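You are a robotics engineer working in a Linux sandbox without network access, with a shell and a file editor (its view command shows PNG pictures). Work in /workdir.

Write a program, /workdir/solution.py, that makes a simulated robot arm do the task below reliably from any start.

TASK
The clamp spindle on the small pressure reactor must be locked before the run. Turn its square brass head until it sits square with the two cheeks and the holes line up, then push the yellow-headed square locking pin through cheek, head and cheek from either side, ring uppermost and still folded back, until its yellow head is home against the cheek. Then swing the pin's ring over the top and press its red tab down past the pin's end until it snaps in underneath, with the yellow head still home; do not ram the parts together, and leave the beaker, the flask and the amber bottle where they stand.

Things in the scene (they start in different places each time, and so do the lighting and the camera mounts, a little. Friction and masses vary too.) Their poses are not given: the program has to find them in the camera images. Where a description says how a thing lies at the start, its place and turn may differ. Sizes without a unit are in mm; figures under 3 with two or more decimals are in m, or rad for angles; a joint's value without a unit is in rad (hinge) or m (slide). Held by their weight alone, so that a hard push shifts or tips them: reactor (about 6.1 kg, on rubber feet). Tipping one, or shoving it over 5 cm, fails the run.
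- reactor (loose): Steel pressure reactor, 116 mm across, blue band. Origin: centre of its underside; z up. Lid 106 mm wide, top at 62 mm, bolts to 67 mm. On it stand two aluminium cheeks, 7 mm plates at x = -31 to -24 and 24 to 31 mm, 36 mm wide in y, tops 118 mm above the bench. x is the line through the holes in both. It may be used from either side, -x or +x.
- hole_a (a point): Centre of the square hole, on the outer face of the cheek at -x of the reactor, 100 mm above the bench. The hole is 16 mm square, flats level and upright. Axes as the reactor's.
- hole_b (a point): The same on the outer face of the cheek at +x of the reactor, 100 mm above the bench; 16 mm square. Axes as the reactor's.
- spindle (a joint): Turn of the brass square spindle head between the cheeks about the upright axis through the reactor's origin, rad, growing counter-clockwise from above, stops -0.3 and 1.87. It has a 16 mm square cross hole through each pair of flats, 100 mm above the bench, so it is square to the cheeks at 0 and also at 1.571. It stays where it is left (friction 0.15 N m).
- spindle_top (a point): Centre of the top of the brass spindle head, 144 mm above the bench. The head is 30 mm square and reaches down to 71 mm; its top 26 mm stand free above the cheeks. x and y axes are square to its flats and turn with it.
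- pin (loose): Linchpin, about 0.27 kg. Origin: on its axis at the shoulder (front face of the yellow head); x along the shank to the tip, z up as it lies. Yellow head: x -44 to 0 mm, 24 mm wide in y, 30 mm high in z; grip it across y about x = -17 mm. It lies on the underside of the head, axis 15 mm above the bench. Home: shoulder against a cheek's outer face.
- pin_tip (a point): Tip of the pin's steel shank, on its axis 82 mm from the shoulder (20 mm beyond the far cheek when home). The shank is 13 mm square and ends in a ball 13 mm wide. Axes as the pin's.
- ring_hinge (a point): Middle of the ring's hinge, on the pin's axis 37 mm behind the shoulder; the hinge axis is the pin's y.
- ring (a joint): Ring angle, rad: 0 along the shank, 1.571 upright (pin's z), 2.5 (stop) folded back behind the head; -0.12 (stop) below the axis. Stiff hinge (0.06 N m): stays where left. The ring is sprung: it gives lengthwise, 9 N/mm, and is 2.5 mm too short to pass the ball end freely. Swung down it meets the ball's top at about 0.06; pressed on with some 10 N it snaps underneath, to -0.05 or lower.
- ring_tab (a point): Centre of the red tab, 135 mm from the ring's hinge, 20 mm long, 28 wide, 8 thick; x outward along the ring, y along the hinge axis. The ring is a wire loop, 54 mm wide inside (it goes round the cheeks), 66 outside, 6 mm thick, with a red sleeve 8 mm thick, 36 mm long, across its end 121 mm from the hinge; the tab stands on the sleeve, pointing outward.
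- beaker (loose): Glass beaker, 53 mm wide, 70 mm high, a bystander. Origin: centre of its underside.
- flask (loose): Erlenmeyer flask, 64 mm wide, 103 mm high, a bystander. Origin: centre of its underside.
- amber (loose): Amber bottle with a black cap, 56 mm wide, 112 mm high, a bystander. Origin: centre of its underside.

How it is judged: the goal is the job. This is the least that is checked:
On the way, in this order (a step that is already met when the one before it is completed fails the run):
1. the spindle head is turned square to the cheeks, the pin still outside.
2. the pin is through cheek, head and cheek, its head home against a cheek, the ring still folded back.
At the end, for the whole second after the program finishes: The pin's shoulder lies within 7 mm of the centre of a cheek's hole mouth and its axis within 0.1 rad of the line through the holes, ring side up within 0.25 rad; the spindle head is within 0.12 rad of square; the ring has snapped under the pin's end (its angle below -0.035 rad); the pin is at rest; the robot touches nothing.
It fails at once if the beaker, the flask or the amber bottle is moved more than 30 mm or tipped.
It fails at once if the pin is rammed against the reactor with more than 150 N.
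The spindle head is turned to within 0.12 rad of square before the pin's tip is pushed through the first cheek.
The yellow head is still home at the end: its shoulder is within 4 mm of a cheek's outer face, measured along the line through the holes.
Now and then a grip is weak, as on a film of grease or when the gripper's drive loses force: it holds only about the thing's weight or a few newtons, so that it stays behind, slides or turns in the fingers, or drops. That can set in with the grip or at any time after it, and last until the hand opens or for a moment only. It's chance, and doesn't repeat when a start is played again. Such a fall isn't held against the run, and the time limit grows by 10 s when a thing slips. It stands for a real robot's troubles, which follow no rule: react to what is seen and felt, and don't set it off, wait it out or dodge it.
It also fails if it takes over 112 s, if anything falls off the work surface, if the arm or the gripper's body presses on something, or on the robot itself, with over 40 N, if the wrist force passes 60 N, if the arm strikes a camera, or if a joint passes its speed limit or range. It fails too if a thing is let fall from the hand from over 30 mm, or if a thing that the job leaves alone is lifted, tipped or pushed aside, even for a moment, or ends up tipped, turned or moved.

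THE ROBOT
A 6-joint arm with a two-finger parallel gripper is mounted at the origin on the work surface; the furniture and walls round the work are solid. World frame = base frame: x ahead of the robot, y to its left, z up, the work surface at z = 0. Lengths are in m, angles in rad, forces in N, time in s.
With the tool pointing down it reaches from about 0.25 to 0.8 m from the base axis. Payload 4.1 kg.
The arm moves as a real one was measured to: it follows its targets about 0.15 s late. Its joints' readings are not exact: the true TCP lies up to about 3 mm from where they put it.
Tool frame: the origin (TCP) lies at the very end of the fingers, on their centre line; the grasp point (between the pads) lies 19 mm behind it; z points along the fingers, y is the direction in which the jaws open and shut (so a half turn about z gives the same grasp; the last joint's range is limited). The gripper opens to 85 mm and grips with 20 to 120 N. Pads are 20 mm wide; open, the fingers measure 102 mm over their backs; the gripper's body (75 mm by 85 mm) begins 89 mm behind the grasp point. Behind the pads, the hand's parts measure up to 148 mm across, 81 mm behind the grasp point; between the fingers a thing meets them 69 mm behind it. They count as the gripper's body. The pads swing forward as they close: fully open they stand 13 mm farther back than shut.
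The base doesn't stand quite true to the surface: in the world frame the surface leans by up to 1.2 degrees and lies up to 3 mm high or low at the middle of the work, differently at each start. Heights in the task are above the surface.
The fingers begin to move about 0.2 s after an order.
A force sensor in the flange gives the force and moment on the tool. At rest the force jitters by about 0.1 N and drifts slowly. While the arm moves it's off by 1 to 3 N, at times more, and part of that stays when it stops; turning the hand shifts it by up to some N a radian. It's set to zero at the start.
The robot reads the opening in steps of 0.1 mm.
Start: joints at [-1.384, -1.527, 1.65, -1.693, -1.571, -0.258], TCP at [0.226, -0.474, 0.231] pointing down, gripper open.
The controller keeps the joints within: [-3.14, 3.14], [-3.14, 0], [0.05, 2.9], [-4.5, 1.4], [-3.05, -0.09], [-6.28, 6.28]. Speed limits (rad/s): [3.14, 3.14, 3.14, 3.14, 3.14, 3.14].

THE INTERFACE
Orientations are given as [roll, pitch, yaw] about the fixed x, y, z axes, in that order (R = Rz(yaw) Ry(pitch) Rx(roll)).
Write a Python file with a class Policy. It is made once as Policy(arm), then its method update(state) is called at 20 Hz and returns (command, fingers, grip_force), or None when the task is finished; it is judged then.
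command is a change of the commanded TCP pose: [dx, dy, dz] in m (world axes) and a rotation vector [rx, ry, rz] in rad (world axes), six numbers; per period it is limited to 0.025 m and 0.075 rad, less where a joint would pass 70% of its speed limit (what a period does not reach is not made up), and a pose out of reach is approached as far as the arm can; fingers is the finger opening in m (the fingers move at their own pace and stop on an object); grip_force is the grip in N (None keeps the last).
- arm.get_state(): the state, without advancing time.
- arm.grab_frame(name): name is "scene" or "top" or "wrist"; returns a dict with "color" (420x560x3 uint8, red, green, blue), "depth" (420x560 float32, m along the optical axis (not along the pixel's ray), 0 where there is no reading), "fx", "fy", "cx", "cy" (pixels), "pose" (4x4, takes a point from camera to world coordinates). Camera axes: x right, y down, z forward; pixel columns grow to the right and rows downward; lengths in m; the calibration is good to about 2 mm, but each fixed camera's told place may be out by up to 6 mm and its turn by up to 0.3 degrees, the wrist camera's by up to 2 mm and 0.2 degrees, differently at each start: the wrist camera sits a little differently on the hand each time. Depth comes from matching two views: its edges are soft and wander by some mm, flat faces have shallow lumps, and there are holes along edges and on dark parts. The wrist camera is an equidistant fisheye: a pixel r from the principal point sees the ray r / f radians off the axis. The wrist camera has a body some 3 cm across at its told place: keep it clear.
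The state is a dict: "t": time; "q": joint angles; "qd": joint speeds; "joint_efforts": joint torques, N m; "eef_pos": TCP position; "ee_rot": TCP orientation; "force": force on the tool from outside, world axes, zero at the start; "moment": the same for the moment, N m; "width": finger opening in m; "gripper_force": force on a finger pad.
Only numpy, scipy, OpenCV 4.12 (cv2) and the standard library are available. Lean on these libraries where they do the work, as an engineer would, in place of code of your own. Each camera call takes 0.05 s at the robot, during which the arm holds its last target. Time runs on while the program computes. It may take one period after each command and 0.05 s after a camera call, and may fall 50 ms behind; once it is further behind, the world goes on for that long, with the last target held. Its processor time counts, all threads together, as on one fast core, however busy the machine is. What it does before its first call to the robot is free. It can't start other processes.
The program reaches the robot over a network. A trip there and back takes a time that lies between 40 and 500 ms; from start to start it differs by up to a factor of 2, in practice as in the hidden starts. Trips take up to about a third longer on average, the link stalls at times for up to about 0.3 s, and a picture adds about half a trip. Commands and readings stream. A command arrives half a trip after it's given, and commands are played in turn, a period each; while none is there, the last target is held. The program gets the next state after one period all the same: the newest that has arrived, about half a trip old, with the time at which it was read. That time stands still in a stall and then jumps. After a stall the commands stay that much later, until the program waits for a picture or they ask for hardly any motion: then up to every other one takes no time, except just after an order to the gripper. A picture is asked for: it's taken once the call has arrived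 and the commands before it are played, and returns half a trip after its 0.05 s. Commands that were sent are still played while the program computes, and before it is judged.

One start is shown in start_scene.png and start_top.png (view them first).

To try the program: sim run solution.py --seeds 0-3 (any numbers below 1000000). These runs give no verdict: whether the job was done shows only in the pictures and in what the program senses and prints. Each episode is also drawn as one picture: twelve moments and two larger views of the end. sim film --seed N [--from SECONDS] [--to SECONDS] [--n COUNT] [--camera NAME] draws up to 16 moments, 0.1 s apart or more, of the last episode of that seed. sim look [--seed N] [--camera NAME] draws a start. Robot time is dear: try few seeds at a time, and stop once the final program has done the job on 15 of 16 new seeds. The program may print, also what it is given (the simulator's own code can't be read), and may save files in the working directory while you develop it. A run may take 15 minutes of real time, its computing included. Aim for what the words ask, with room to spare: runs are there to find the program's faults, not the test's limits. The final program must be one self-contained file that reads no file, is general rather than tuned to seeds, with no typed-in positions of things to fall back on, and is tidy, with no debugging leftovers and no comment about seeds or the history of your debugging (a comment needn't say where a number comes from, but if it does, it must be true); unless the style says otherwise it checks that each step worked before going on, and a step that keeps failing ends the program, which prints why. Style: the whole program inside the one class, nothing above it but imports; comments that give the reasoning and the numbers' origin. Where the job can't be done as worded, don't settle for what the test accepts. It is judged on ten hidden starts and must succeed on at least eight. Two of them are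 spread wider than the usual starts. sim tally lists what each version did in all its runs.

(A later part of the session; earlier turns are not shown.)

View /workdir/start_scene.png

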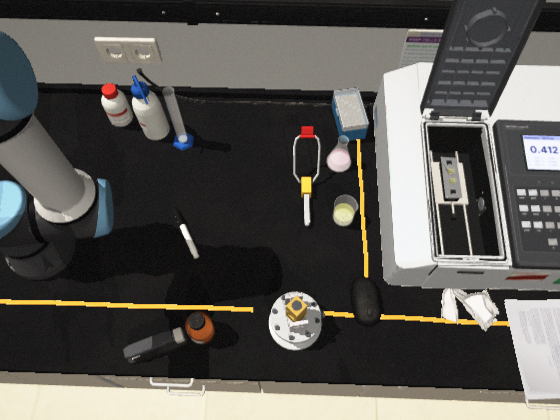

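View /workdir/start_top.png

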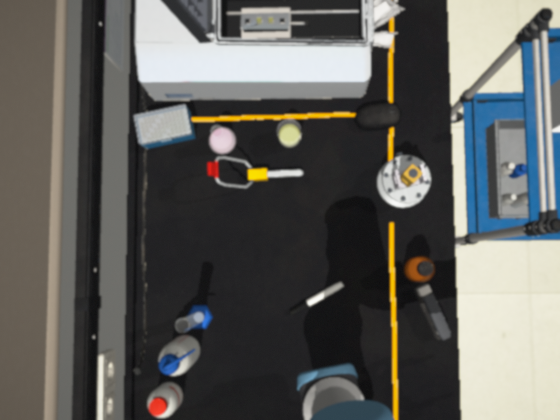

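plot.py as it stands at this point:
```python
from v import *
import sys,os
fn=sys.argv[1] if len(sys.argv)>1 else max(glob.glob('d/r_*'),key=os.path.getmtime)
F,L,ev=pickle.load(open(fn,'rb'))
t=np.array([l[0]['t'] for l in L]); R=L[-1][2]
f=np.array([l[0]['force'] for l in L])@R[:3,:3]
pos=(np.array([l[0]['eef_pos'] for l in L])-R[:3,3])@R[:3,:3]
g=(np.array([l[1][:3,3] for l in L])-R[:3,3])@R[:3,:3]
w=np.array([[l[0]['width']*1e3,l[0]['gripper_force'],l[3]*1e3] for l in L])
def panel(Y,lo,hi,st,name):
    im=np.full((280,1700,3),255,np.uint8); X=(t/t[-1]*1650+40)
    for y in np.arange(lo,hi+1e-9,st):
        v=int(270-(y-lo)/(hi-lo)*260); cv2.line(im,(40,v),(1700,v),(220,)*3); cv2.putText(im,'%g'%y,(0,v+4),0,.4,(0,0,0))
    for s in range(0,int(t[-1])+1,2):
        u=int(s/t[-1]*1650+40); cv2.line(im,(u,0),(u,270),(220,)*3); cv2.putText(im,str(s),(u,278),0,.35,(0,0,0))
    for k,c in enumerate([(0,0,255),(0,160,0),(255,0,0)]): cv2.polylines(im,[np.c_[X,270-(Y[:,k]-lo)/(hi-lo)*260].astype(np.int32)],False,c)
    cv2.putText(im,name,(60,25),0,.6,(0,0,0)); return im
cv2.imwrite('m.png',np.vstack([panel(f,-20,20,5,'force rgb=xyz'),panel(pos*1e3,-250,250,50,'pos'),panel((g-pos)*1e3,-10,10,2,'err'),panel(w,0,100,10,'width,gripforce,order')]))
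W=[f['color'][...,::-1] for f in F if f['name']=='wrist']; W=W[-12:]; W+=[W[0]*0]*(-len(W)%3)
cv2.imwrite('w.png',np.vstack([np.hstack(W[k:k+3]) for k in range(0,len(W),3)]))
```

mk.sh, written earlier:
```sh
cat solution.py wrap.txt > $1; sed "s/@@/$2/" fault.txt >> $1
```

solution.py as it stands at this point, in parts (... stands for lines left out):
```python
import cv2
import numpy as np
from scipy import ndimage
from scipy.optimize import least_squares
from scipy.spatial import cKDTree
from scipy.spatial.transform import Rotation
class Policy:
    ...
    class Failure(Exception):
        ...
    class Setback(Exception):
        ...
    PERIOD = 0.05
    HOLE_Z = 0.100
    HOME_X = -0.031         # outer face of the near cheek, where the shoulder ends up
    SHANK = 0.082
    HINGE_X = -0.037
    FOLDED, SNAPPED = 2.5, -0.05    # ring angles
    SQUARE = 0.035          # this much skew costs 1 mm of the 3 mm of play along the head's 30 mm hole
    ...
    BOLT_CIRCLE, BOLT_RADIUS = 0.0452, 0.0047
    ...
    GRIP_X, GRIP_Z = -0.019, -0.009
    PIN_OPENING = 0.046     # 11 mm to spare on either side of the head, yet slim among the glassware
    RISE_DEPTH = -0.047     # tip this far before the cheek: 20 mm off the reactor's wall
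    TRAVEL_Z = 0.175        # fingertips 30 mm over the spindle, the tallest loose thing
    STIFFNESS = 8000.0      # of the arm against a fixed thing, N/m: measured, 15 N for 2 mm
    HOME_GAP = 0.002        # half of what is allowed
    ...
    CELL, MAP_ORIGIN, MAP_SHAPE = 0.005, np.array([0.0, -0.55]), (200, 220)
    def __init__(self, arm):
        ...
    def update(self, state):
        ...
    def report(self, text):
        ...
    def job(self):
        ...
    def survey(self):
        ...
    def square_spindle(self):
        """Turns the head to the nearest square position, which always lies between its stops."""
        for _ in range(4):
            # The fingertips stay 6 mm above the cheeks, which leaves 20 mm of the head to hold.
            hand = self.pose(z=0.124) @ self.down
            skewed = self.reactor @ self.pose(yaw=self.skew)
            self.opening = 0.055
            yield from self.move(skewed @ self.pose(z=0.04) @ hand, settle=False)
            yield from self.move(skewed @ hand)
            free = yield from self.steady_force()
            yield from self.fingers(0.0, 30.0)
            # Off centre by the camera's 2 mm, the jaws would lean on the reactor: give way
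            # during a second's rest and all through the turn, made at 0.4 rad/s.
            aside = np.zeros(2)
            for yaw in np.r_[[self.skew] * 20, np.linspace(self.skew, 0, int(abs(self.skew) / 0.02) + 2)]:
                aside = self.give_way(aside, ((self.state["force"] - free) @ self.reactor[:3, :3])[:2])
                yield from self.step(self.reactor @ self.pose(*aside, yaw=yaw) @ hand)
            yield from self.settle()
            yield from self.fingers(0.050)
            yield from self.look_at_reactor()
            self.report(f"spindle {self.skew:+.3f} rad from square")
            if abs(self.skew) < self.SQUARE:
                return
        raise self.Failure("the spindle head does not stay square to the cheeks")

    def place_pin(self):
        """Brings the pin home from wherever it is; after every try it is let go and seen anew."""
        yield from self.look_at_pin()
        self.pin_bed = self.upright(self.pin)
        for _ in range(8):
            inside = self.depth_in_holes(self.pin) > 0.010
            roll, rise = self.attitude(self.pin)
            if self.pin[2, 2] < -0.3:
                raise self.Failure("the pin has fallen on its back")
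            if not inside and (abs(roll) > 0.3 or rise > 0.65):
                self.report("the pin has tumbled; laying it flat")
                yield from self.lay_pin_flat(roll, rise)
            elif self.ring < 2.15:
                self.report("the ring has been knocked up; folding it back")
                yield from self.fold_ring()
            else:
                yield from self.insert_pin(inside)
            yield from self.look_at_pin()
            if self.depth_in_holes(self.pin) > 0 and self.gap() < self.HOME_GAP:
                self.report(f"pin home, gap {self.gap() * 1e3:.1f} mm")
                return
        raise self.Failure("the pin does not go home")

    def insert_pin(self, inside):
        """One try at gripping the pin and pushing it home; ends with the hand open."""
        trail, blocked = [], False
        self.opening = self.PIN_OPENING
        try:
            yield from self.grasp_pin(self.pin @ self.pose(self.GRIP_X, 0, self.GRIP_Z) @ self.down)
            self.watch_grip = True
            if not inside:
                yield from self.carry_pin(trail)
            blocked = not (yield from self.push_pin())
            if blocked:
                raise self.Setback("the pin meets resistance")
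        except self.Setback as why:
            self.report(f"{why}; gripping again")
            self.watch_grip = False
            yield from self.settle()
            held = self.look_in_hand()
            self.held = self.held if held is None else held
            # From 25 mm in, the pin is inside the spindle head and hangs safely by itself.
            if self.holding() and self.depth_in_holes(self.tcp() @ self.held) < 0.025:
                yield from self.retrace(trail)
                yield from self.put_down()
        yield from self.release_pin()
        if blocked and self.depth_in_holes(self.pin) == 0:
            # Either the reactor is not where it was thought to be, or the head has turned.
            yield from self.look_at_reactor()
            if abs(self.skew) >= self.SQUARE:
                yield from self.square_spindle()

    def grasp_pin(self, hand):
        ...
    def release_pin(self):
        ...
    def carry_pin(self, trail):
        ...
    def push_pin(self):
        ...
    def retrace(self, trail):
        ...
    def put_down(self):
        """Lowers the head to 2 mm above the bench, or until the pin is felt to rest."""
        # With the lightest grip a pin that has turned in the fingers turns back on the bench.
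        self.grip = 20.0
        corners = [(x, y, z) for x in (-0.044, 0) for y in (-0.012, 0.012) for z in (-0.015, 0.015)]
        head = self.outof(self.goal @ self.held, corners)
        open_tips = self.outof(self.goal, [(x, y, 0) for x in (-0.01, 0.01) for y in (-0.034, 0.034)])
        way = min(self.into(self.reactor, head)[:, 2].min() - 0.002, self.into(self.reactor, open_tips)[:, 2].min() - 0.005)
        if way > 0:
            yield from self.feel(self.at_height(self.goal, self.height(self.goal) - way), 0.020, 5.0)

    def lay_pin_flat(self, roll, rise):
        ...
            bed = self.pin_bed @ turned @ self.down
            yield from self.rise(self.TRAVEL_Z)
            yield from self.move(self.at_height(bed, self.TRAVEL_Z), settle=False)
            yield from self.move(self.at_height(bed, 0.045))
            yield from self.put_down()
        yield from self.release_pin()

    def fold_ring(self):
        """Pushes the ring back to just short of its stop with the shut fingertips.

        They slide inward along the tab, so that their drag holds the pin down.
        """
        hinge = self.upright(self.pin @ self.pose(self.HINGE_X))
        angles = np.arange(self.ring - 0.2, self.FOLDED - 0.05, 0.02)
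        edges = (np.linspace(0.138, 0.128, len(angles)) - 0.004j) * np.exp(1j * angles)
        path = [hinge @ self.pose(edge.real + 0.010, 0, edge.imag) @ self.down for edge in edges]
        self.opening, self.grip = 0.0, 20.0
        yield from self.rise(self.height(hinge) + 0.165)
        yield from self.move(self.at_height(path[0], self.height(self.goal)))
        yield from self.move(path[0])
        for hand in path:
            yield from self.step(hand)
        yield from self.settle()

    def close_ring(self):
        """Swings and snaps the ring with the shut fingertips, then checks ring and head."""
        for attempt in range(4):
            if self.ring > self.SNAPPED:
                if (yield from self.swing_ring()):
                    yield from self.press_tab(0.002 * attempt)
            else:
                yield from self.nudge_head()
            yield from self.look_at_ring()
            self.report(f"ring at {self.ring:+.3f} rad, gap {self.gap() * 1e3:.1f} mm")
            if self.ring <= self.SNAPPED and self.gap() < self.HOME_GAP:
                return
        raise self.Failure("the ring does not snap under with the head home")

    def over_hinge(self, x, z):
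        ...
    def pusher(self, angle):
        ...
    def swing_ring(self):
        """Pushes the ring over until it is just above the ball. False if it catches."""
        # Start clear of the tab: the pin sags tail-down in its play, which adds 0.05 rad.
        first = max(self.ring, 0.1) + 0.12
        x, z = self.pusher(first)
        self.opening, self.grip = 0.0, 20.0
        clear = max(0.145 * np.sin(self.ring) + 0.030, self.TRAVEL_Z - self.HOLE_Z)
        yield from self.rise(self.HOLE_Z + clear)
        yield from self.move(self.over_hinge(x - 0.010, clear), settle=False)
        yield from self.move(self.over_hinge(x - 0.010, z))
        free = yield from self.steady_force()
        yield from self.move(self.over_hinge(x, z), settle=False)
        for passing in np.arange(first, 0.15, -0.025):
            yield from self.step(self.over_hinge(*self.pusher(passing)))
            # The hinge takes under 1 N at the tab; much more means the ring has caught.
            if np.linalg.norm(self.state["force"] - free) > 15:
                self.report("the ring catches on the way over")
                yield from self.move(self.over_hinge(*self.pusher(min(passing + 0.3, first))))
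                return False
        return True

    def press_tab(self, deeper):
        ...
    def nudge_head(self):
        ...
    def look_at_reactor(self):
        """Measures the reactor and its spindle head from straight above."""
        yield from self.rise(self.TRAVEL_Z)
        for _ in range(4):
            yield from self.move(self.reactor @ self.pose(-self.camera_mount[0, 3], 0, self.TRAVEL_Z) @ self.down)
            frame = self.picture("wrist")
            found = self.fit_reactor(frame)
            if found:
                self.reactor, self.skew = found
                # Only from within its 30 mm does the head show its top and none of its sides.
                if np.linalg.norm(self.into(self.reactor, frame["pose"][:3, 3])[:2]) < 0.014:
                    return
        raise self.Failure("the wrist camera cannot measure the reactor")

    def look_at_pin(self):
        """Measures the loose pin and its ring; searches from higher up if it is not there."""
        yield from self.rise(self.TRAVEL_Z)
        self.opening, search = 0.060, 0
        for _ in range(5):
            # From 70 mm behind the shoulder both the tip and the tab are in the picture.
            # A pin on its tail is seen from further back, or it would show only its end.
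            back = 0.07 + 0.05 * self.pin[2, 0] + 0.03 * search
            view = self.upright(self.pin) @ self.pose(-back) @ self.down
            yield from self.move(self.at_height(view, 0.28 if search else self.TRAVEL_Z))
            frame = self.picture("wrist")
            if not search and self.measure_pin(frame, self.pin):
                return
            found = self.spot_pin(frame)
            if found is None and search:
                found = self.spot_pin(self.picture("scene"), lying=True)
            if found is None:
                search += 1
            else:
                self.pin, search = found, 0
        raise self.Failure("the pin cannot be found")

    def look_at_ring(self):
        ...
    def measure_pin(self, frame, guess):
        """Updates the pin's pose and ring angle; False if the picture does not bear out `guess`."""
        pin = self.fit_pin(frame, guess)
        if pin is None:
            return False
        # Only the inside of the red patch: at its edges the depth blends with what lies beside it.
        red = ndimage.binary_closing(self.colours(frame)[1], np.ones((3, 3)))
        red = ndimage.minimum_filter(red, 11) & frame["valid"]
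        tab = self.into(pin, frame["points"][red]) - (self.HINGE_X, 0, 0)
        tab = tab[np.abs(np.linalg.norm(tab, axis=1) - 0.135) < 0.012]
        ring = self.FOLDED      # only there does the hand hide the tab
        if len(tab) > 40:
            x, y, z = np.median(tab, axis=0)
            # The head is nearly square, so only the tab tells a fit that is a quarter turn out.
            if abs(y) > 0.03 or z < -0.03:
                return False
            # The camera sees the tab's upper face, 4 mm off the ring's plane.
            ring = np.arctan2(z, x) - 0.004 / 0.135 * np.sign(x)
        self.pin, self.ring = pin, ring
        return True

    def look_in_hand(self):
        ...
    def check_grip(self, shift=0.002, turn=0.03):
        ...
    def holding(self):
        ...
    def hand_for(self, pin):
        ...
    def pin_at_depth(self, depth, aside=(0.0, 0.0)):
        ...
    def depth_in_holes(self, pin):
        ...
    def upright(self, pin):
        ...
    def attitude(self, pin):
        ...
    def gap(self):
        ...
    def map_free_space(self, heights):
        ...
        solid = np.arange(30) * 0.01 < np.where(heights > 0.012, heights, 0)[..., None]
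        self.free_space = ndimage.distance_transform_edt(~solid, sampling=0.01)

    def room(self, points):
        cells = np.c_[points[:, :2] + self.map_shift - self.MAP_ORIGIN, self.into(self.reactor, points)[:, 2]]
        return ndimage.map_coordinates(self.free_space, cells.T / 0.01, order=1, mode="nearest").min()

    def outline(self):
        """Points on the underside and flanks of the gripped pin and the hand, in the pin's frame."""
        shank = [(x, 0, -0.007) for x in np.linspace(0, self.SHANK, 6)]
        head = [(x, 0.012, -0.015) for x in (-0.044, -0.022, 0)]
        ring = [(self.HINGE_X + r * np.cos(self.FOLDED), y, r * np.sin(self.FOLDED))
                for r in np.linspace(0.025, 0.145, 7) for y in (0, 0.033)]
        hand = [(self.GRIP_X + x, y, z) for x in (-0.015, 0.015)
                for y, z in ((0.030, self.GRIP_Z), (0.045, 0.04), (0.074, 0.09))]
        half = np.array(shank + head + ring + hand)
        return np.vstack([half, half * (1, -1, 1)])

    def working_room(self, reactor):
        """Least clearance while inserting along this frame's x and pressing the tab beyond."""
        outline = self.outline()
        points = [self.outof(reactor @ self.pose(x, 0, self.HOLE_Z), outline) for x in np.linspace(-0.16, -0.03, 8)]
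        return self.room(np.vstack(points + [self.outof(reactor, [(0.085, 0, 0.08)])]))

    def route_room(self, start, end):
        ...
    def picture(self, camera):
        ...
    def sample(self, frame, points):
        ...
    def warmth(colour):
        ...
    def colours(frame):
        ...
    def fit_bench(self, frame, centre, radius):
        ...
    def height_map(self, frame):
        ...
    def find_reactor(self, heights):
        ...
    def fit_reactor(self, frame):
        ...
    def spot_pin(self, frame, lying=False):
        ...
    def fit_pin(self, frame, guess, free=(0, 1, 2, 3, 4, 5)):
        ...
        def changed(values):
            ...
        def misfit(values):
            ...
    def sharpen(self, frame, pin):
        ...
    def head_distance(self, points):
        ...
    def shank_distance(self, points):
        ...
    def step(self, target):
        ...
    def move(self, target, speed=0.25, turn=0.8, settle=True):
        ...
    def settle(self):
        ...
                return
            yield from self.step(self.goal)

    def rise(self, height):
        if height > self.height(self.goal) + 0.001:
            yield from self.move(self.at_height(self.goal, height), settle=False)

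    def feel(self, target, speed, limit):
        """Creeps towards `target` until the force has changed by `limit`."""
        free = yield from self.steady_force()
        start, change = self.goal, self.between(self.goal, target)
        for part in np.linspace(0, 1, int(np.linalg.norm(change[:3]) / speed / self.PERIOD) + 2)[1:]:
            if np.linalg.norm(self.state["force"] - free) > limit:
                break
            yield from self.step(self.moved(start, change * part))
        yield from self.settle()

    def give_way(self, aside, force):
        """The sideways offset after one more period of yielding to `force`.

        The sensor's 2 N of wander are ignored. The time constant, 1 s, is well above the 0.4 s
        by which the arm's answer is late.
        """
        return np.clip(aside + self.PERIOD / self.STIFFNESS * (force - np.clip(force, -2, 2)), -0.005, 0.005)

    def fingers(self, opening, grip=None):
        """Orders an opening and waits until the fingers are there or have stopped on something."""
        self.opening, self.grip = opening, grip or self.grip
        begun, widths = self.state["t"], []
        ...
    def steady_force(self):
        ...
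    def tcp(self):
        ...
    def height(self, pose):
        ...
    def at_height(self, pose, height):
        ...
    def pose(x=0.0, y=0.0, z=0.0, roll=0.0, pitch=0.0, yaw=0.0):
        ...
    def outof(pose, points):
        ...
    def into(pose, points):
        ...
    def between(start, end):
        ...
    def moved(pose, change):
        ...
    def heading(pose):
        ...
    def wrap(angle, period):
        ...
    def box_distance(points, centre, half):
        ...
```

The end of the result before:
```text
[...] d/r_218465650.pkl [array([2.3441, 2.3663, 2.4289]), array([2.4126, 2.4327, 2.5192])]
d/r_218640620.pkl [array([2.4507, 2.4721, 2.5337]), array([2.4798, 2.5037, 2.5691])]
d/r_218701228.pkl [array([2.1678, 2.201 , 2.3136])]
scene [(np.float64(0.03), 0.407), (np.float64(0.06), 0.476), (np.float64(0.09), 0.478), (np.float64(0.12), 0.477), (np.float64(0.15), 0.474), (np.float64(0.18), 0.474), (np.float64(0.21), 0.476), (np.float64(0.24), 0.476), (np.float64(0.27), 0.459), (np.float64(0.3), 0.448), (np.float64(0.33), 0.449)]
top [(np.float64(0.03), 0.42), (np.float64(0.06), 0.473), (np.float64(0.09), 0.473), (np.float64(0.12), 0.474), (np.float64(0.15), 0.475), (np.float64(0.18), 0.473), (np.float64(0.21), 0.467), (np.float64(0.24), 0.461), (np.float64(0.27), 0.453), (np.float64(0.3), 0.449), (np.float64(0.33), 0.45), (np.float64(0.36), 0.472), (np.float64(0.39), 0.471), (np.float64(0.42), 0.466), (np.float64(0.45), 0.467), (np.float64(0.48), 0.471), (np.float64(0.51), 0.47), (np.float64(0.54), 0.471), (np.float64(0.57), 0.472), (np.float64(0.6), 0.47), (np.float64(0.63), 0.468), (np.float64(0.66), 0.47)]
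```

```bash
cd /workdir; python3 - <<'E'
s=open('solution.py').read()
def rep(a,b):
    global s
    assert s.count(a)==1,(s.count(a),a); s=s.replace(a,b)
def span(a,b,new):
    global s
    i=s.index(a); j=s.index(b,i); s=s[:i]+new+s[j:]
span("            if not inside and (abs(roll)","                self.report(\"the ring has been",'''            if rise > 0.85:
                self.report("the pin stands on its tail; tipping it forward")
                yield from self.topple_pin(rise)
            elif not inside and (abs(roll) > 0.3 or abs(rise) > 0.15):
                self.report("the pin does not lie flat; laying it down afresh")
                yield from self.lay_pin_flat(roll, rise)
            elif self.ring < 2.0:       # from 1.8 rad the hand's body would touch it
''')
rep("the ring has been knocked up; folding it back","the ring stands up; folding it back")
span("            yield from self.settle()\n            held = self.look_in_hand()","            self.held = self.held if",'''            yield from self.wait(0.5)       # for the fingers to shut on whatever is left
            held = self.look_in_hand()
''')
span("        if way > 0:\n","    def fold_ring",'''        # Below 45 mm there may be a hard contact, on the bench or on a pin that has dropped out
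        # meanwhile. The arm runs on for 0.4 s after a touch: 3 mm at this speed, some 30 N.
        end = self.height(self.goal) - way
        for height, speed in ((max(end, 0.045), 0.030), (end, 0.007)):
            if height < self.height(self.goal) and self.holding():
                if (yield from self.feel(self.at_height(self.goal, height), speed, 4.0)):
                    return

    def topple_pin(self, rise):
        """Pushes the shank of a pin on its tail past the balance (0.7 to 0.9 rad of rise)."""
        edge = self.upright(self.pin @ self.pose(-0.044, 0, -0.015))
        # The fingertips follow the shank's top face, 100 mm from the edge the head rolls over.
        spots = (0.100 + 0.0215j) * np.exp(1j * np.arange(rise + 0.15, 0.58, -0.02))
        yield from self.stroke([edge @ self.pose(spot.real - 0.010, 0, spot.imag) @ self.down for spot in spots])

    def lay_pin_flat(self, roll, rise):
        """Returns a pin that leans on something or lies on its side to its first place.

        The hand takes it pointing down, for the wall leaves the wrist no room to lean back. It
        need only turn the pin well past its balance; then it falls flat by itself.
        """
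        self.opening = 0.058    # the head is 38 mm across its edges
        grip = self.upright(self.pin @ self.pose(self.GRIP_X + 0.004))      # clear of the hinge
        yield from self.grasp_pin(grip @ self.pose(z=self.GRIP_Z) @ self.down)
        if self.holding():
            # More roll would bring the knuckles to the bench, more pitch the camera to the spindle.
            turned = self.pose(self.GRIP_X, roll=-np.clip(roll, -0.65, 0.65), pitch=np.clip(rise, 0, 0.3))
            bed = self.pin_bed @ turned @ self.down
            yield from self.rise(self.TRAVEL_Z)
            yield from self.move(self.at_height(bed, self.TRAVEL_Z), settle=False)
            yield from self.move(self.at_height(bed, 0.045))
            yield from self.put_down()
        yield from self.release_pin()

''')
span("        path = [hinge @ self.pose(edge.real + 0.010","    def close_ring",'''        yield from self.stroke([hinge @ self.pose(edge.real + 0.010, 0, edge.imag) @ self.down for edge in edges])

    def stroke(self, path):
        """Comes down from above on the first of `path` and follows it with the fingers shut."""
        self.opening, self.grip = 0.0, 20.0
        yield from self.rise(self.height(path[0]) + 0.04)
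        yield from self.move(self.at_height(path[0], self.height(self.goal)))
        yield from self.move(path[0])
        for hand in path:
            yield from self.step(hand)
        yield from self.settle()

''')
rep('''        # Start clear of the tab: the pin sags tail-down in its play, which adds 0.05 rad.
        first = max(self.ring, 0.1) + 0.12
''','''        # Start clear of the tab: the pin sags tail-down in its play, which adds 0.05 rad. A ring
        # that leans back is swept up from behind its stop, wherever it stands.
        first = (self.FOLDED if self.ring > np.pi / 2 else max(self.ring, 0.1)) + 0.12
''')
rep('''        clear = max(0.145 * np.sin(self.ring) + 0.030, self.TRAVEL_Z - self.HOLE_Z)
''','''        clear = 0.160 if self.ring > 0.4 else self.TRAVEL_Z - self.HOLE_Z      # over the tab
''')
span("            # From 70 mm behind the shoulder","            frame = self.picture(\"wrist\")\n            if not search",'''            # From 40 mm behind the shoulder both the tip and the tab are in the picture. A pin
            # on its tail is seen from further back, or it would show only its end.
            back = 0.04 + 0.08 * max(self.pin[2, 0], 0) + 0.04 * search
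            view = self.off_the_wall(self.upright(self.pin) @ self.pose(-back) @ self.down)
            yield from self.move(self.at_height(view, 0.28 if search else self.TRAVEL_Z))
''')
rep('''    def outline(self):''','''    def off_the_wall(self, hand):
        """The pose, drawn towards the reactor until the wrist above it is 85 mm from tall things."""
        inward = self.between(hand, self.reactor)[:2]
        for _ in range(15):
            if self.room(self.at_height(hand, 0.3)[None, :3, 3]) > 0.085:
                break
            hand = self.moved(hand, np.r_[0.01 * inward / np.linalg.norm(inward), 0, 0, 0, 0])
        return hand

    def outline(self):''')
rep('''        """Least clearance while inserting along this frame's x and pressing the tab beyond."""''','''        """Least clearance while inserting along this frame's x and closing the ring."""''')
rep('''        return self.room(np.vstack(points + [self.outof(reactor, [(0.085, 0, 0.08)])]))''','''        fingers_on_tab, wrist_behind_ring = (0.085, 0, 0.08), (-0.285, 0, 0.3)
        return self.room(np.vstack(points + [self.outof(reactor, [fingers_on_tab, wrist_behind_ring])]))''')
span("    def feel(self","    def give_way",'''    def feel(self, target, speed, limit):
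        """Creeps towards `target`. Stops early, with True, once the force has changed by `limit`."""
        free = yield from self.steady_force()
        start, change, touched = self.goal, self.between(self.goal, target), False
        for part in np.linspace(0, 1, int(np.linalg.norm(change[:3]) / speed / self.PERIOD) + 2)[1:]:
            touched = np.linalg.norm(self.state["force"] - free) > limit
            if touched:
                break
            yield from self.step(self.moved(start, change * part))
        yield from self.settle()
        return touched

    def wait(self, seconds):
        for _ in range(round(seconds / self.PERIOD)):
            yield from self.step(self.goal)

''')
open('solution.py','w').write(s)
w=open('wrap.txt').read()
w=w.replace("        if r is None: print(s.fn);","        if len(s.L)==1: print(s.fn)\n        if r is None:")
open('wrap.txt','w').write(w)
E
sh mk.sh f2.py "[('stage',.0255,.3)]"; sh mk.sh f1.py "[('low',.0255,.3),('shallow',.0255,.3),('mid',.0241,9)]"
sim run f2.py --seeds 6; sim run f1.py --seeds 7
```

```text
seed 6: ran (85.13 s, 0.09 s of it while the program computed)
  peaks (forces smoothed over 0.04 s; joint_speed as a share of its limit): {'wrist_N': 9.36, 'joint_speed': 0.36}
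  printed:
          0.0 spot [-39.1 232.4  14.5] [ 0.     0.    -1.483]
    /workdir/d/r_219270047.pkl
          3.6 reactor [540.694  28.388   4.598] -1.65 -0.367
      3.6 s  room to work: 110 mm on the pin's side, 91 mm on the other
          11.1 reactor [540.917  28.076   4.637] -1.65 -0.001
     11.1 s  spindle -0.001 rad from square
          12.8 pin True [-227.1  -55.4   15.4] [0.01  0.002 0.169] ring 2.19
          19.6 FAULT stage 25.5
     20.0 s  the grip has given way; gripping again
          20.5 inhand [  6.5   1.8  19.5  -0.  816.2   0. ]
          23.2 pin True [-132.1   -0.2   43.9] [-0.052 -0.925 -0.012] ring 2.284
     23.2 s  the pin stands on its tail; tipping it forward
          29.4 pin True [-133.5    1.1   44.6] [ 0.034 -0.937 -0.02 ] ring 2.273
     29.4 s  the pin stands on its tail; tipping it forward
          35.7 pin False [-133.5    1.1   44.6] [ 0.034 -0.937 -0.02 ] ring 2.273
          35.7 spot [-120.4    1.    38.8] [ 0.014 -0.518 -0.017]
          36.8 pin True [-116.1    1.    34.7] [ 0.039 -0.502 -0.012] ring 2.282
     36.8 s  the pin does not lie flat; laying it down afresh
          50.9 pin True [-226.1  -53.2   15.3] [ 0.009 -0.     0.2  ] ring 2.353
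          68.1 pin True [-31.3  -0.1  98.6] [ 0.    -0.051  0.002] ring 2.5
     68.1 s  pin home, gap 0.3 mm
          83.5 pin True [-31.8  -0.   98.4] [ 0.015 -0.05  -0.002] ring -0.089
     83.5 s  ring at -0.089 rad, gap 0.8 mm
     83.5 s  done: the pin is home and its ring has snapped under
seed 6 drawn, picture: /workdir/pics/film_12_6.png
1 run
seed 7: ran (104.99 s, 0.08 s of it while the program computed)
  peaks (forces smoothed over 0.04 s; joint_speed as a share of its limit): {'wrist_N': 20.38, 'joint_speed': 0.28}
  printed:
          0.0 spot [-18.  310.2  15.9] [ 0.     0.    -1.083]
    /workdir/d/r_219402159.pkl
          3.4 reactor [573.671  -8.705   0.414] -1.752 0.615
      3.4 s  room to work: 51 mm on the pin's side, 79 mm on the other
          11.8 reactor [574.593 -10.207   0.537] -1.752 -0.003
     11.8 s  spindle -0.003 rad from square
          13.8 pin True [-298.3  -78.4   15. ] [0.019 0.003 0.663] ring 2.307
          18.0 inhand [ 0.4 -1.7 -0.7 -0.   2.3 -0. ]
          18.9 FAULT low 25.5
     19.4 s  the grip has given way; gripping again
          19.9 inhand [-8.5 -0.5 13.   0.   1.5 -0. ]
          22.6 pin True [-167.6   -0.1   14.6] [0.016 0.001 0.089] ring 2.428
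          26.8 inhand [-0.1 -1.7 -0.8 -0.  -0.4 -0. ]
          30.2 FAULT shallow 25.5
     30.6 s  the grip has given way; gripping again
          31.1 inhand None
          33.6 pin True [-100.6    3.7   77.4] [-0.113 -0.899  0.116] ring 2.5
     33.6 s  the pin stands on its tail; tipping it forward
          39.7 pin True [-125.8    3.5   44.6] [-0.012 -0.91   0.009] ring 2.309
     39.7 s  the pin stands on its tail; tipping it forward
          46.2 pin False [-125.8    3.5   44.6] [-0.012 -0.91   0.009] ring 2.309
          46.2 spot [-114.2    4.3   39.3] [-0.012 -0.556  0.017]
          47.5 pin True [-110.7    4.    34.9] [-0.022 -0.532  0.025] ring 2.297
     47.5 s  the pin does not lie flat; laying it down afresh
          61.9 pin True [-297.8  -74.7   15.1] [0.006 0.002 0.669] ring 2.454
          66.2 inhand [ 0.5 -1.7 -0.5 -0.   2.3  0. ]
          72.9 FAULT mid 24.1
          73.6 inhand [ -8.7   0.1   6.4   0.  123.    0. ]
     73.6 s  the pin has moved in the fingers; gripping again
          74.4 inhand [-11.6   0.1   6.5   0.  123.2  -0. ]
          76.9 pin True [-76.1   0.5  93.1] [ 0.013 -0.119  0.012] ring 2.518
          81.2 inhand [ 0.  -1.6 -0.1 -0.   3.2 -0. ]
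          82.4 inhand [-0.  -1.6 -0.2 -0.  11.5 -0. ]
          87.7 pin True [-31.8   1.4  98.7] [ 0.014 -0.052  0.01 ] ring 2.5
     87.7 s  pin home, gap 0.8 mm
          103.2 pin True [-32.1   0.8  98.4] [-0.006 -0.051  0.007] ring -0.11
    103.2 s  ring at -0.110 rad, gap 1.1 mm
    103.2 s  done: the pin is home and its ring has snapped under
seed 7 drawn, picture: /workdir/pics/film_13_7.png
1 run
```

```bash
cd /workdir; sim film --seed 6 --from 24.5 --to 35.5 --n 16 --camera wrist; python3 plot.py d/r_219270047.pkl
```

View /workdir/pics/part_3_6.png

View /workdir/m.png

```text
picture: /workdir/pics/part_3_6.png
```

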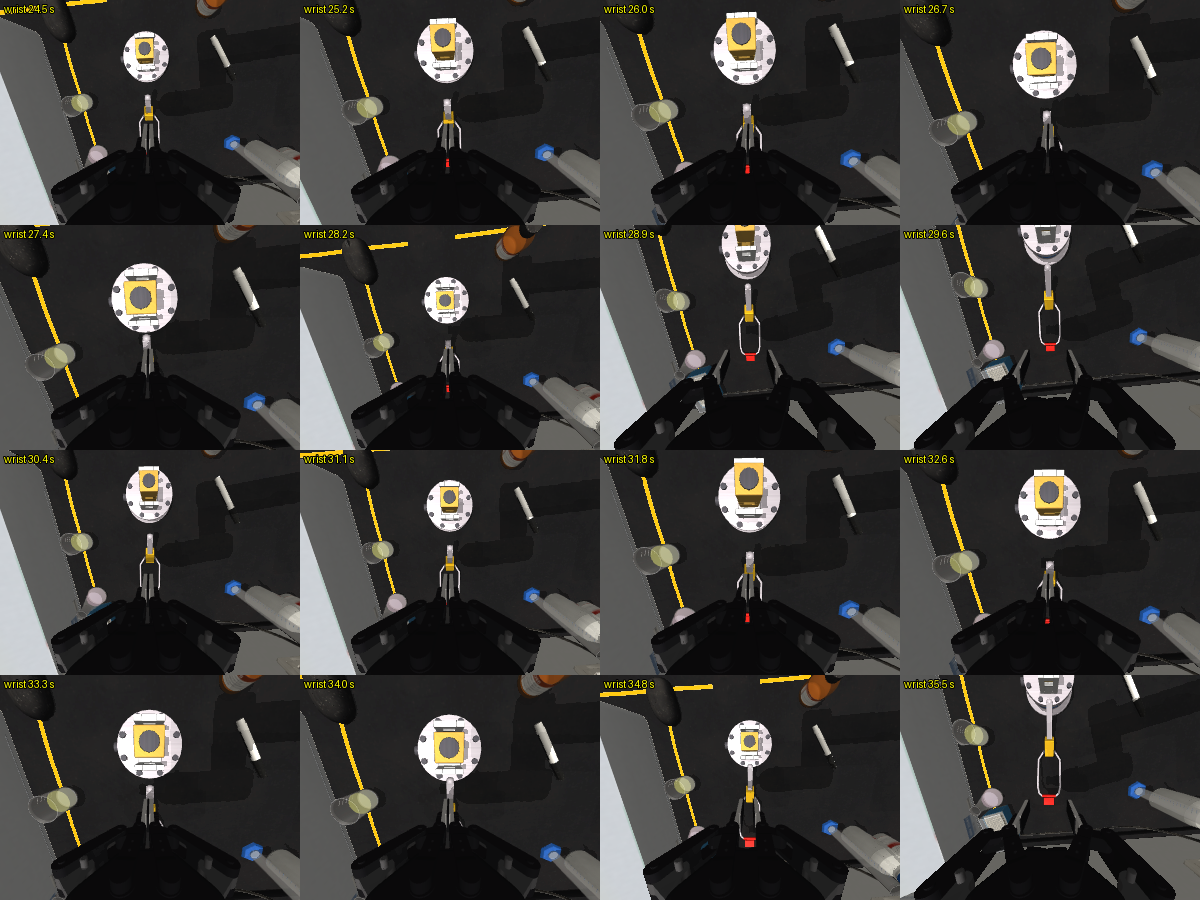

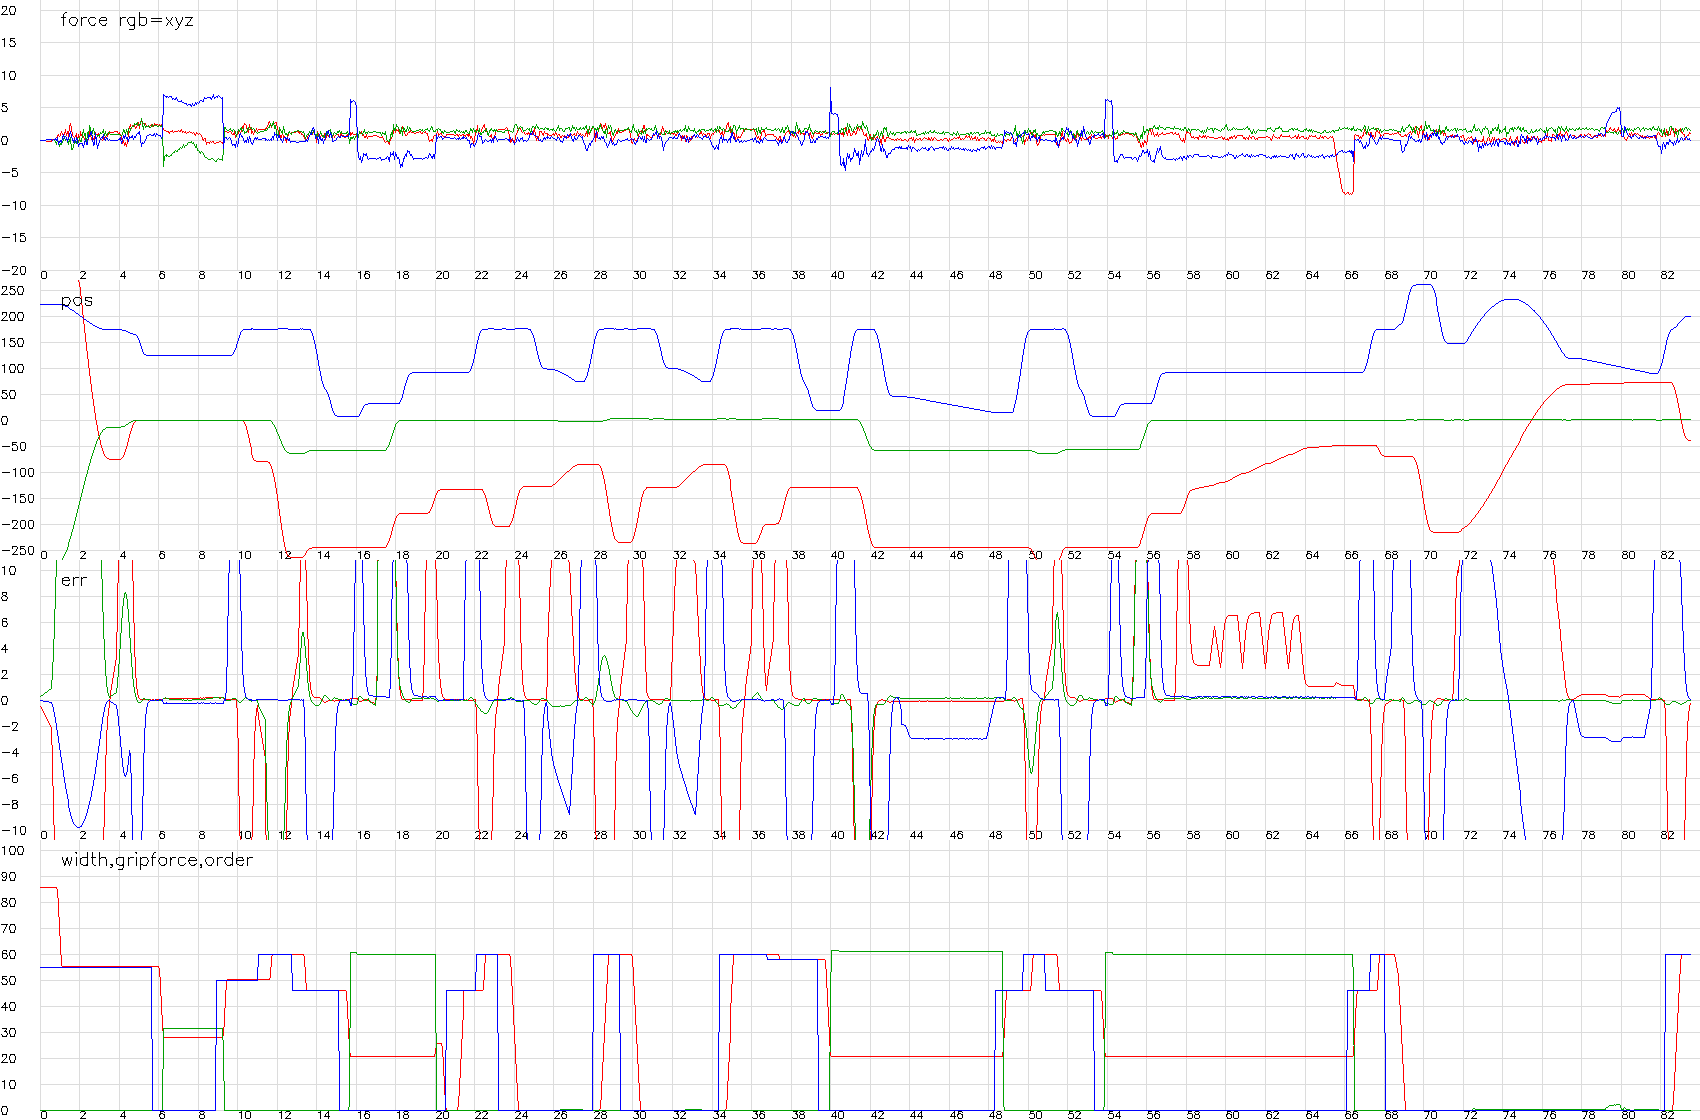

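```bash
cd /workdir; python3 - <<'E'
s=open('solution.py').read()
def rep(a,b):
    global s
    assert s.count(a)==1,(s.count(a),a); s=s.replace(a,b)
rep("past the balance (0.7 to 0.9 rad of rise).","past its balance, found at about 0.63 rad of rise.")
rep('''        spots = (0.100 + 0.0215j) * np.exp(1j * np.arange(rise + 0.15, 0.58, -0.02))
''','''        # They slow down at the end, where the shank may come to lean on the reactor's lid.
        angles = np.r_[np.arange(rise + 0.15, 0.64, -0.02), np.arange(0.64, 0.51, -0.004)]
        spots = (0.100 + 0.0215j) * np.exp(1j * angles)
''')
rep('''        for hand in path:
            yield from self.step(hand)
''','''        free = yield from self.steady_force()
        for hand in path:
            if np.linalg.norm(self.state["force"] - free) > 6:      # tipping or folding takes about 1 N
                break
            yield from self.step(hand)
''')
rep("pitch=np.clip(rise, 0, 0.3))","pitch=np.clip(rise, 0, 0.35))")
open('solution.py','w').write(s)
E
cat solution.py wrap.txt > fa.py; cat >> fa.py <<'E'
B2=Policy
class Policy(B2):
    n=0; short=True
    def working_room(s,r):
        v=super().working_room(r); s.log('room',v); return 0 if r is s.reactor else v
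    def pin_at_depth(s,d,aside=(0,0)):
        b={1:(.0095,0),2:(.003,-.0028)}.get(s.n,(0,0))
        return super().pin_at_depth(d,np.add(aside,b))
    def insert_pin(s,inside):
        s.n+=1
        yield from super().insert_pin(inside)
    def press_tab(s,d):
        yield from super().press_tab(d)
        if s.short:   # pull the pin out by pushing its tip
            s.short=False
            yield from s.rise(.175)
            yield from s.move(s.over_hinge(.136,.075)); yield from s.move(s.over_hinge(.136,-.001))
            yield from s.feel(s.over_hinge(.124,-.001),.01,10); yield from s.move(s.over_hinge(.134,.0))
E
cat solution.py wrap.txt > fb.py; cat >> fb.py <<'E'
B2=Policy
class Policy(B2):
    def place_pin(s):
        yield from s.look_at_pin()
        bed=s.upright(s.pin)
        s.opening=.046
        yield from s.grasp_pin(s.pin@s.pose(-.019,0,-.009)@s.down)
        yield from s.move(s.hand_for(bed@s.pose(z=.04)))
        yield from s.move(s.hand_for(bed@s.pose(z=.02,roll=.85)))
        yield from s.fingers(.034); yield from s.wait(.5)
        yield from s.move(s.goal@s.pose(z=-.05))
        s.pin=bed
        s.first=True
        yield from super().place_pin()
    first=False
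    def insert_pin(s,inside):
        if s.first:
            s.first=False
            h=s.upright(s.pin@s.pose(-.037))
            yield from s.stroke([h@s.pose(s.pusher(a)[0],0,s.pusher(a)[1])@s.down for a in np.arange(2.6,1.55,-.025)])
            yield from s.rise(.2)
        else: yield from super().insert_pin(inside)
E
sim run fa.py --seeds 3; sim run fb.py --seeds 8
```

```text
seed 3: stopped at 112.01 s: out of time (112.01 s, 0.06 s of it while the program computed)
  peaks (forces smoothed over 0.04 s; joint_speed as a share of its limit): {'wrist_N': 14.58, 'joint_speed': 0.37}
  printed:
          0.0 spot [-92.9 201.7  18.4] [ 0.     0.    -1.483]
    /workdir/d/r_219602804.pkl
          3.4 reactor [614.956 -64.381   1.266] -1.37 0.386
          3.4 room 0.109
          3.4 room 0.065
      3.4 s  room to work: 0 mm on the pin's side, 65 mm on the other
          14.0 reactor [611.201 -66.208   0.653] 1.771 -0.001
     14.0 s  spindle -0.001 rad from square
          18.4 pin True [211.   45.   15.8] [-0.     0.001  3.067] ring 2.454
          22.4 inhand [ 0.3 -1.1  0.5  0.  -2.5 -0. ]
     35.1 s  the pin meets resistance; gripping again
          58.0 reactor [611.185 -66.06    0.643] 1.771 -0.002
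          62.5 pin True [211.2  44.8  15.8] [0.019 0.006 3.075] ring 2.476
          66.6 inhand [ 0.6 -1.1  0.6 -0.   3.   0. ]
          76.6 inhand [-0.6  0.  -0.2  0.  12.1  0. ]
          77.8 inhand [-0.6  0.  -0.2  0.  11.6 -0. ]
          78.9 inhand [-0.6  0.  -0.2 -0.  13.1 -0. ]
          85.0 pin True [-30.7   1.2  98.5] [ 0.002 -0.051  0.   ] ring 2.5
     85.0 s  pin home, gap -0.3 mm
          105.3 pin True [-34.8   1.   98.5] [-0.004 -0.049 -0.004] ring -0.106
    105.3 s  ring at -0.106 rad, gap 3.8 mm
seed 3 drawn, picture: /workdir/pics/film_14_3.png
1 run
seed 8: stopped at 19.17 s: the arm or the gripper's body pressed on something with over 40 N (gripper body/arm wrist3 on cylinder_50_c0) (19.17 s, 0.07 s of it while the program computed)
  peaks (forces smoothed over 0.04 s; joint_speed as a share of its limit): {'wrist_N': 67.23, 'joint_speed': 0.61}
  printed:
          0.0 spot [-102.3  314.5   19.4] [ 0.     0.    -1.883]
    /workdir/d/r_219745764.pkl
          3.8 reactor [563.901 -67.048   1.48 ] -1.362 -0.475
      3.8 s  room to work: 123 mm on the pin's side, 65 mm on the other
          11.8 reactor [563.518 -66.144   1.494] -1.362 0.012
     11.8 s  spindle +0.012 rad from square
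          13.9 pin True [-329.5  -34.1   15.3] [-0.005  0.004 -0.478] ring 2.304
seed 8 drawn, picture: /workdir/pics/film_15_8.png
1 run
```

```bash
cd /workdir; python3 - <<'E'
s=open('solution.py').read()
def rep(a,b):
    global s
    assert s.count(a)==1,(s.count(a),a); s=s.replace(a,b)
def span(a,b,new):
    global s
    i=s.index(a); j=s.index(b,i); s=s[:i]+new+s[j:]
span("    def lay_pin_flat","    def fold_ring",'''    def lay_pin_flat(self, roll, rise):
        """Takes a pin that leans on something or lies on its side to a free place.

        The hand takes it pointing down and then leans as little as it can, for the wrist soon
        meets the things round the bench. Turned past its balance, the pin falls flat by itself.
        """
        turned = self.pose(self.GRIP_X, roll=-np.clip(roll, -0.55, 0.55), pitch=np.clip(rise, 0, 0.35)) @ self.down

        def spare(place):
            wrist = self.outof(place @ turned, [(0, 0, -back) for back in (0.12, 0.20, 0.28, 0.35)])
            return min(self.room(wrist) - 0.07, self.room(self.outof(place, self.outline())), 0.02)

        place = max(self.at_height(self.pin_at_depth(self.RISE_DEPTH - 0.03), 0.015), self.pin_bed, key=spare)
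        if spare(place) <= 0:
            raise self.Failure("there is no room to lay the pin flat")
        self.opening = 0.058    # the head is 38 mm across its edges
        grip = self.upright(self.pin @ self.pose(self.GRIP_X + 0.004))      # clear of the hinge
        yield from self.grasp_pin(grip @ self.pose(z=self.GRIP_Z) @ self.down)
        if self.holding():
            yield from self.rise(self.TRAVEL_Z)
            yield from self.move(self.at_height(place @ turned, self.TRAVEL_Z), settle=False)
            yield from self.move(self.at_height(place @ turned, 0.045))
            yield from self.put_down()
        yield from self.release_pin()

''')
open('solution.py','w').write(s)
E
cat solution.py wrap.txt > fb.py; cat >> fb.py <<'E'
B2=Policy
class Policy(B2):
    short=True
    def place_pin(s):
        yield from s.look_at_pin()
        bed=s.upright(s.pin); s.bed0=bed
        s.opening=.046
        yield from s.grasp_pin(s.pin@s.pose(-.019,0,-.009)@s.down)
        yield from s.move(s.hand_for(bed@s.pose(z=.04)))
        bed=s.reactor@s.pose(-.17,0,.015)
        yield from s.move(s.hand_for(bed@s.pose(z=.04)))
        yield from s.move(s.hand_for(bed@s.pose(z=.02,roll=.8)),turn=.5)
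        yield from s.fingers(.034); yield from s.wait(.3)
        yield from s.move(s.goal@s.pose(z=-.05))
        s.pin=bed
        s.first=True
        yield from super().place_pin()
    first=False
    def lay_pin_flat(s,a,b):
        s.pin_bed=s.bed0
        yield from super().lay_pin_flat(a,b)
    def insert_pin(s,inside):
        if s.first:
            s.first=False
            h=s.upright(s.pin@s.pose(-.037))
            yield from s.stroke([h@s.pose(s.pusher(a)[0],0,s.pusher(a)[1])@s.down for a in np.arange(2.6,1.55,-.025)])
            yield from s.rise(.2)
        else: yield from super().insert_pin(inside)
    def press_tab(s,d):
        yield from super().press_tab(d)
        if s.short:   # pull the pin out by pushing its tip
            s.short=False
            yield from s.move(s.over_hinge(.138,-.001))
            yield from s.feel(s.over_hinge(.124,-.001),.01,10); yield from s.move(s.over_hinge(.134,.0))
E
sim run fb.py --seeds 8
```

```text
seed 8: stopped at 122.01 s: out of time (122.01 s, 0.05 s of it while the program computed)
  peaks (forces smoothed over 0.04 s; joint_speed as a share of its limit): {'wrist_N': 21.4, 'joint_speed': 0.55}
  printed:
          0.0 spot [-102.3  314.5   19.4] [ 0.     0.    -1.883]
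    /workdir/d/r_219810062.pkl
          3.8 reactor [563.893 -67.044   1.486] -1.362 -0.474
      3.8 s  room to work: 123 mm on the pin's side, 65 mm on the other
          11.7 reactor [563.495 -66.146   1.435] -1.362 0.012
     11.7 s  spindle +0.012 rad from square
          13.8 pin True [-329.4  -34.1   15.4] [-0.022  0.005 -0.471] ring 2.307
          25.8 pin True [-170.    -1.    15.6] [-0.404  0.087  0.046] ring 2.5
     25.8 s  the pin does not lie flat; laying it down afresh
          39.3 pin True [-194.     8.    19.8] [ 1.016  0.015 -0.185] ring 2.339
     39.3 s  the pin does not lie flat; laying it down afresh
          52.5 pin True [-198.1  -14.7   15.5] [-0.471  0.09  -0.153] ring 2.5
     52.5 s  the pin does not lie flat; laying it down afresh
          65.6 pin True [-194.8    9.7   19.8] [ 1.007  0.011 -0.192] ring 2.338
     65.6 s  the pin does not lie flat; laying it down afresh
          78.6 pin True [-198.4  -14.6   15.6] [-0.425  0.086 -0.156] ring 2.5
     78.6 s  the pin does not lie flat; laying it down afresh
          92.2 pin True [-194.5    8.6   19.4] [ 1.012  0.012 -0.181] ring 2.337
     92.2 s  the pin does not lie flat; laying it down afresh
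          105.2 pin True [-198.1  -14.2   15.7] [-0.446  0.089 -0.154] ring 2.5
    105.2 s  the pin does not lie flat; laying it down afresh
          115.2 pin False [-194.1   -3.6   50.2] [-0.     0.089  0.02 ] ring 2.5
          115.2 spot [-199.2   32.8   20.5] [0.    0.    0.125]
          116.5 pin True [-202.4   30.5   15.7] [-0.418  0.09   0.132] ring 2.5
    116.5 s  the pin does not lie flat; laying it down afresh
seed 8 drawn, picture: /workdir/pics/film_16_8.png
1 run
```

```bash
cd /workdir; sim film --seed 8 --from 38.5 --to 52.5 --n 16 --camera wrist
```

View /workdir/pics/part_4_8.png

```text
picture: /workdir/pics/part_4_8.png
```

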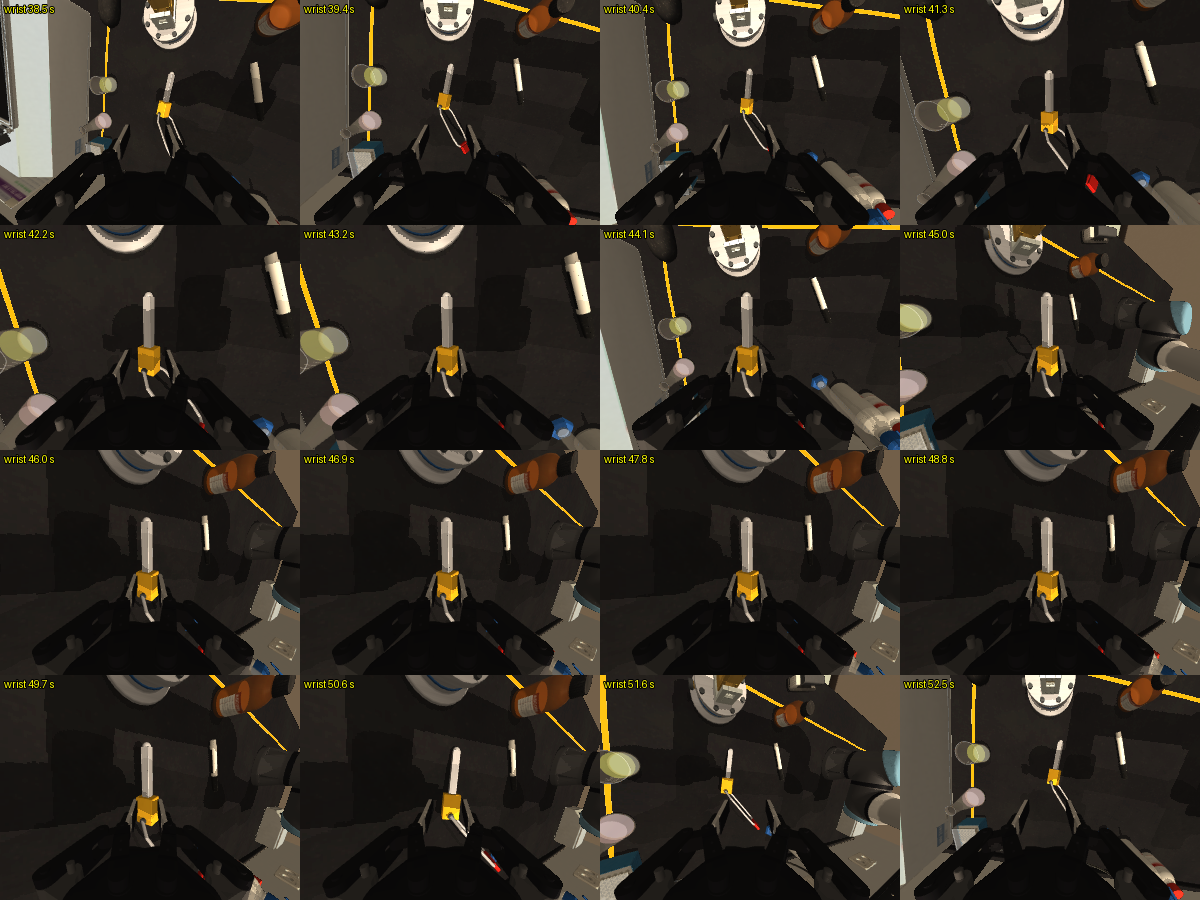

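```bash
cd /workdir; python3 - <<'E'
s=open('solution.py').read()
def rep(a,b):
    global s
    assert s.count(a)==1,(s.count(a),a); s=s.replace(a,b)
rep('''        The hand takes it pointing down and then leans as little as it can, for the wrist soon
        meets the things round the bench. Turned past its balance, the pin falls flat by itself.
        """
        turned = self.pose(self.GRIP_X, roll=-np.clip(roll, -0.55, 0.55), pitch=np.clip(rise, 0, 0.35)) @ self.down
''','''        The hand leans as little as it can, for the wrist soon meets the things round the bench.
        On its side the pin rests at a roll of 1 rad; brought well within its balance (0.45 rad
        of roll, 0.63 of rise) it falls flat by itself.
        """
        lean = np.clip(roll, -0.15, 0.15)       # any more, and the lower finger would meet the bench
        turned = self.pose(self.GRIP_X, roll=np.clip(lean - roll, -0.65, 0.65), pitch=np.clip(rise, 0, 0.35)) @ self.down
''')
rep("grip @ self.pose(z=self.GRIP_Z) @ self.down","grip @ self.pose(roll=lean) @ self.pose(z=self.GRIP_Z) @ self.down")
rep("self.opening = 0.058    # the head","self.opening = 0.054    # the head")
rep('''        pin = self.fit_pin(frame, guess)
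        if pin is None:
            return False
''','''        pin = self.fit_pin(frame, guess)
        roll = 0 if pin is None else self.attitude(pin)[0]
        if 0.3 < abs(roll) < 0.75:
            # It cannot rest like that. The head is nearly square: the fit is a quarter turn out.
            pin = self.fit_pin(frame, pin @ self.pose(roll=-np.sign(roll) * np.pi / 2))
        if pin is None:
            return False
''')
rep('''            # The head is nearly square, so only the tab tells a fit that is a quarter turn out.
            if abs(y) > 0.03 or z < -0.03:
''','''            if abs(y) > 0.03 or z < -0.03:      # not where the ring can be
''')
open('solution.py','w').write(s)
d=open('fb.py').read(); open('fb.py','w').write(s+open('wrap.txt').read()+d[d.index('B2=Policy'):])
E
sim run fb.py --seeds 8
```

```text
seed 8: stopped at 112.01 s: out of time (112.01 s, 0.17 s of it while the program computed)
  peaks (forces smoothed over 0.04 s; joint_speed as a share of its limit): {'wrist_N': 21.49, 'joint_speed': 0.55}
  printed:
          0.0 spot [-102.3  314.5   19.4] [ 0.     0.    -1.883]
    /workdir/d/r_220023978.pkl
          3.7 reactor [563.902 -67.06    1.536] -1.362 -0.474
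      3.7 s  room to work: 123 mm on the pin's side, 65 mm on the other
          11.6 reactor [563.51  -66.119   1.379] -1.362 0.012
     11.6 s  spindle +0.012 rad from square
          13.7 pin True [-329.4  -33.9   15.6] [ 0.009  0.004 -0.477] ring 2.305
          25.7 pin True [-166.5    3.2   18.9] [1.146 0.109 0.003] ring 2.5
     25.7 s  the pin does not lie flat; laying it down afresh
          38.5 pin True [-203.8  -17.5   17.2] [ 1.15   0.109 -0.25 ] ring 2.5
     38.5 s  the pin does not lie flat; laying it down afresh
          51.9 pin False [-194.2    5.    30.9] [ 0.344  0.127 -0.029] ring 2.5
          51.9 spot [-204.3  -12.8   21.1] [-0.    -0.057 -0.269]
          53.3 pin True [-205.4  -11.3   19.9] [ 1.022  0.011 -0.26 ] ring 2.5
     53.3 s  the pin does not lie flat; laying it down afresh
          66.2 pin True [-201.4  -20.6   16.9] [ 1.144  0.11  -0.235] ring 2.5
     66.2 s  the pin does not lie flat; laying it down afresh
          79.3 pin False [-194.1    5.    30.9] [ 0.338  0.128 -0.03 ] ring 2.5
          79.3 spot [-204.1  -12.2   21.2] [ 0.782 -0.057 -0.269]
          80.6 pin True [-205.3  -10.6   19.8] [ 1.003  0.012 -0.266] ring 2.5
     80.6 s  the pin does not lie flat; laying it down afresh
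          93.5 pin True [-200.8  -20.5   17.4] [ 1.133  0.107 -0.237] ring 2.5
     93.5 s  the pin does not lie flat; laying it down afresh
          106.5 pin False [-194.1    5.    31. ] [ 0.327  0.123 -0.03 ] ring 2.5
          106.5 spot [-204.3  -14.    21.4] [ 0.    -0.075 -0.221]
          107.9 pin True [-205.5  -12.5   20. ] [ 1.001  0.011 -0.22 ] ring 2.5
    107.9 s  the pin does not lie flat; laying it down afresh
seed 8 drawn, picture: /workdir/pics/film_17_8.png
1 run
```

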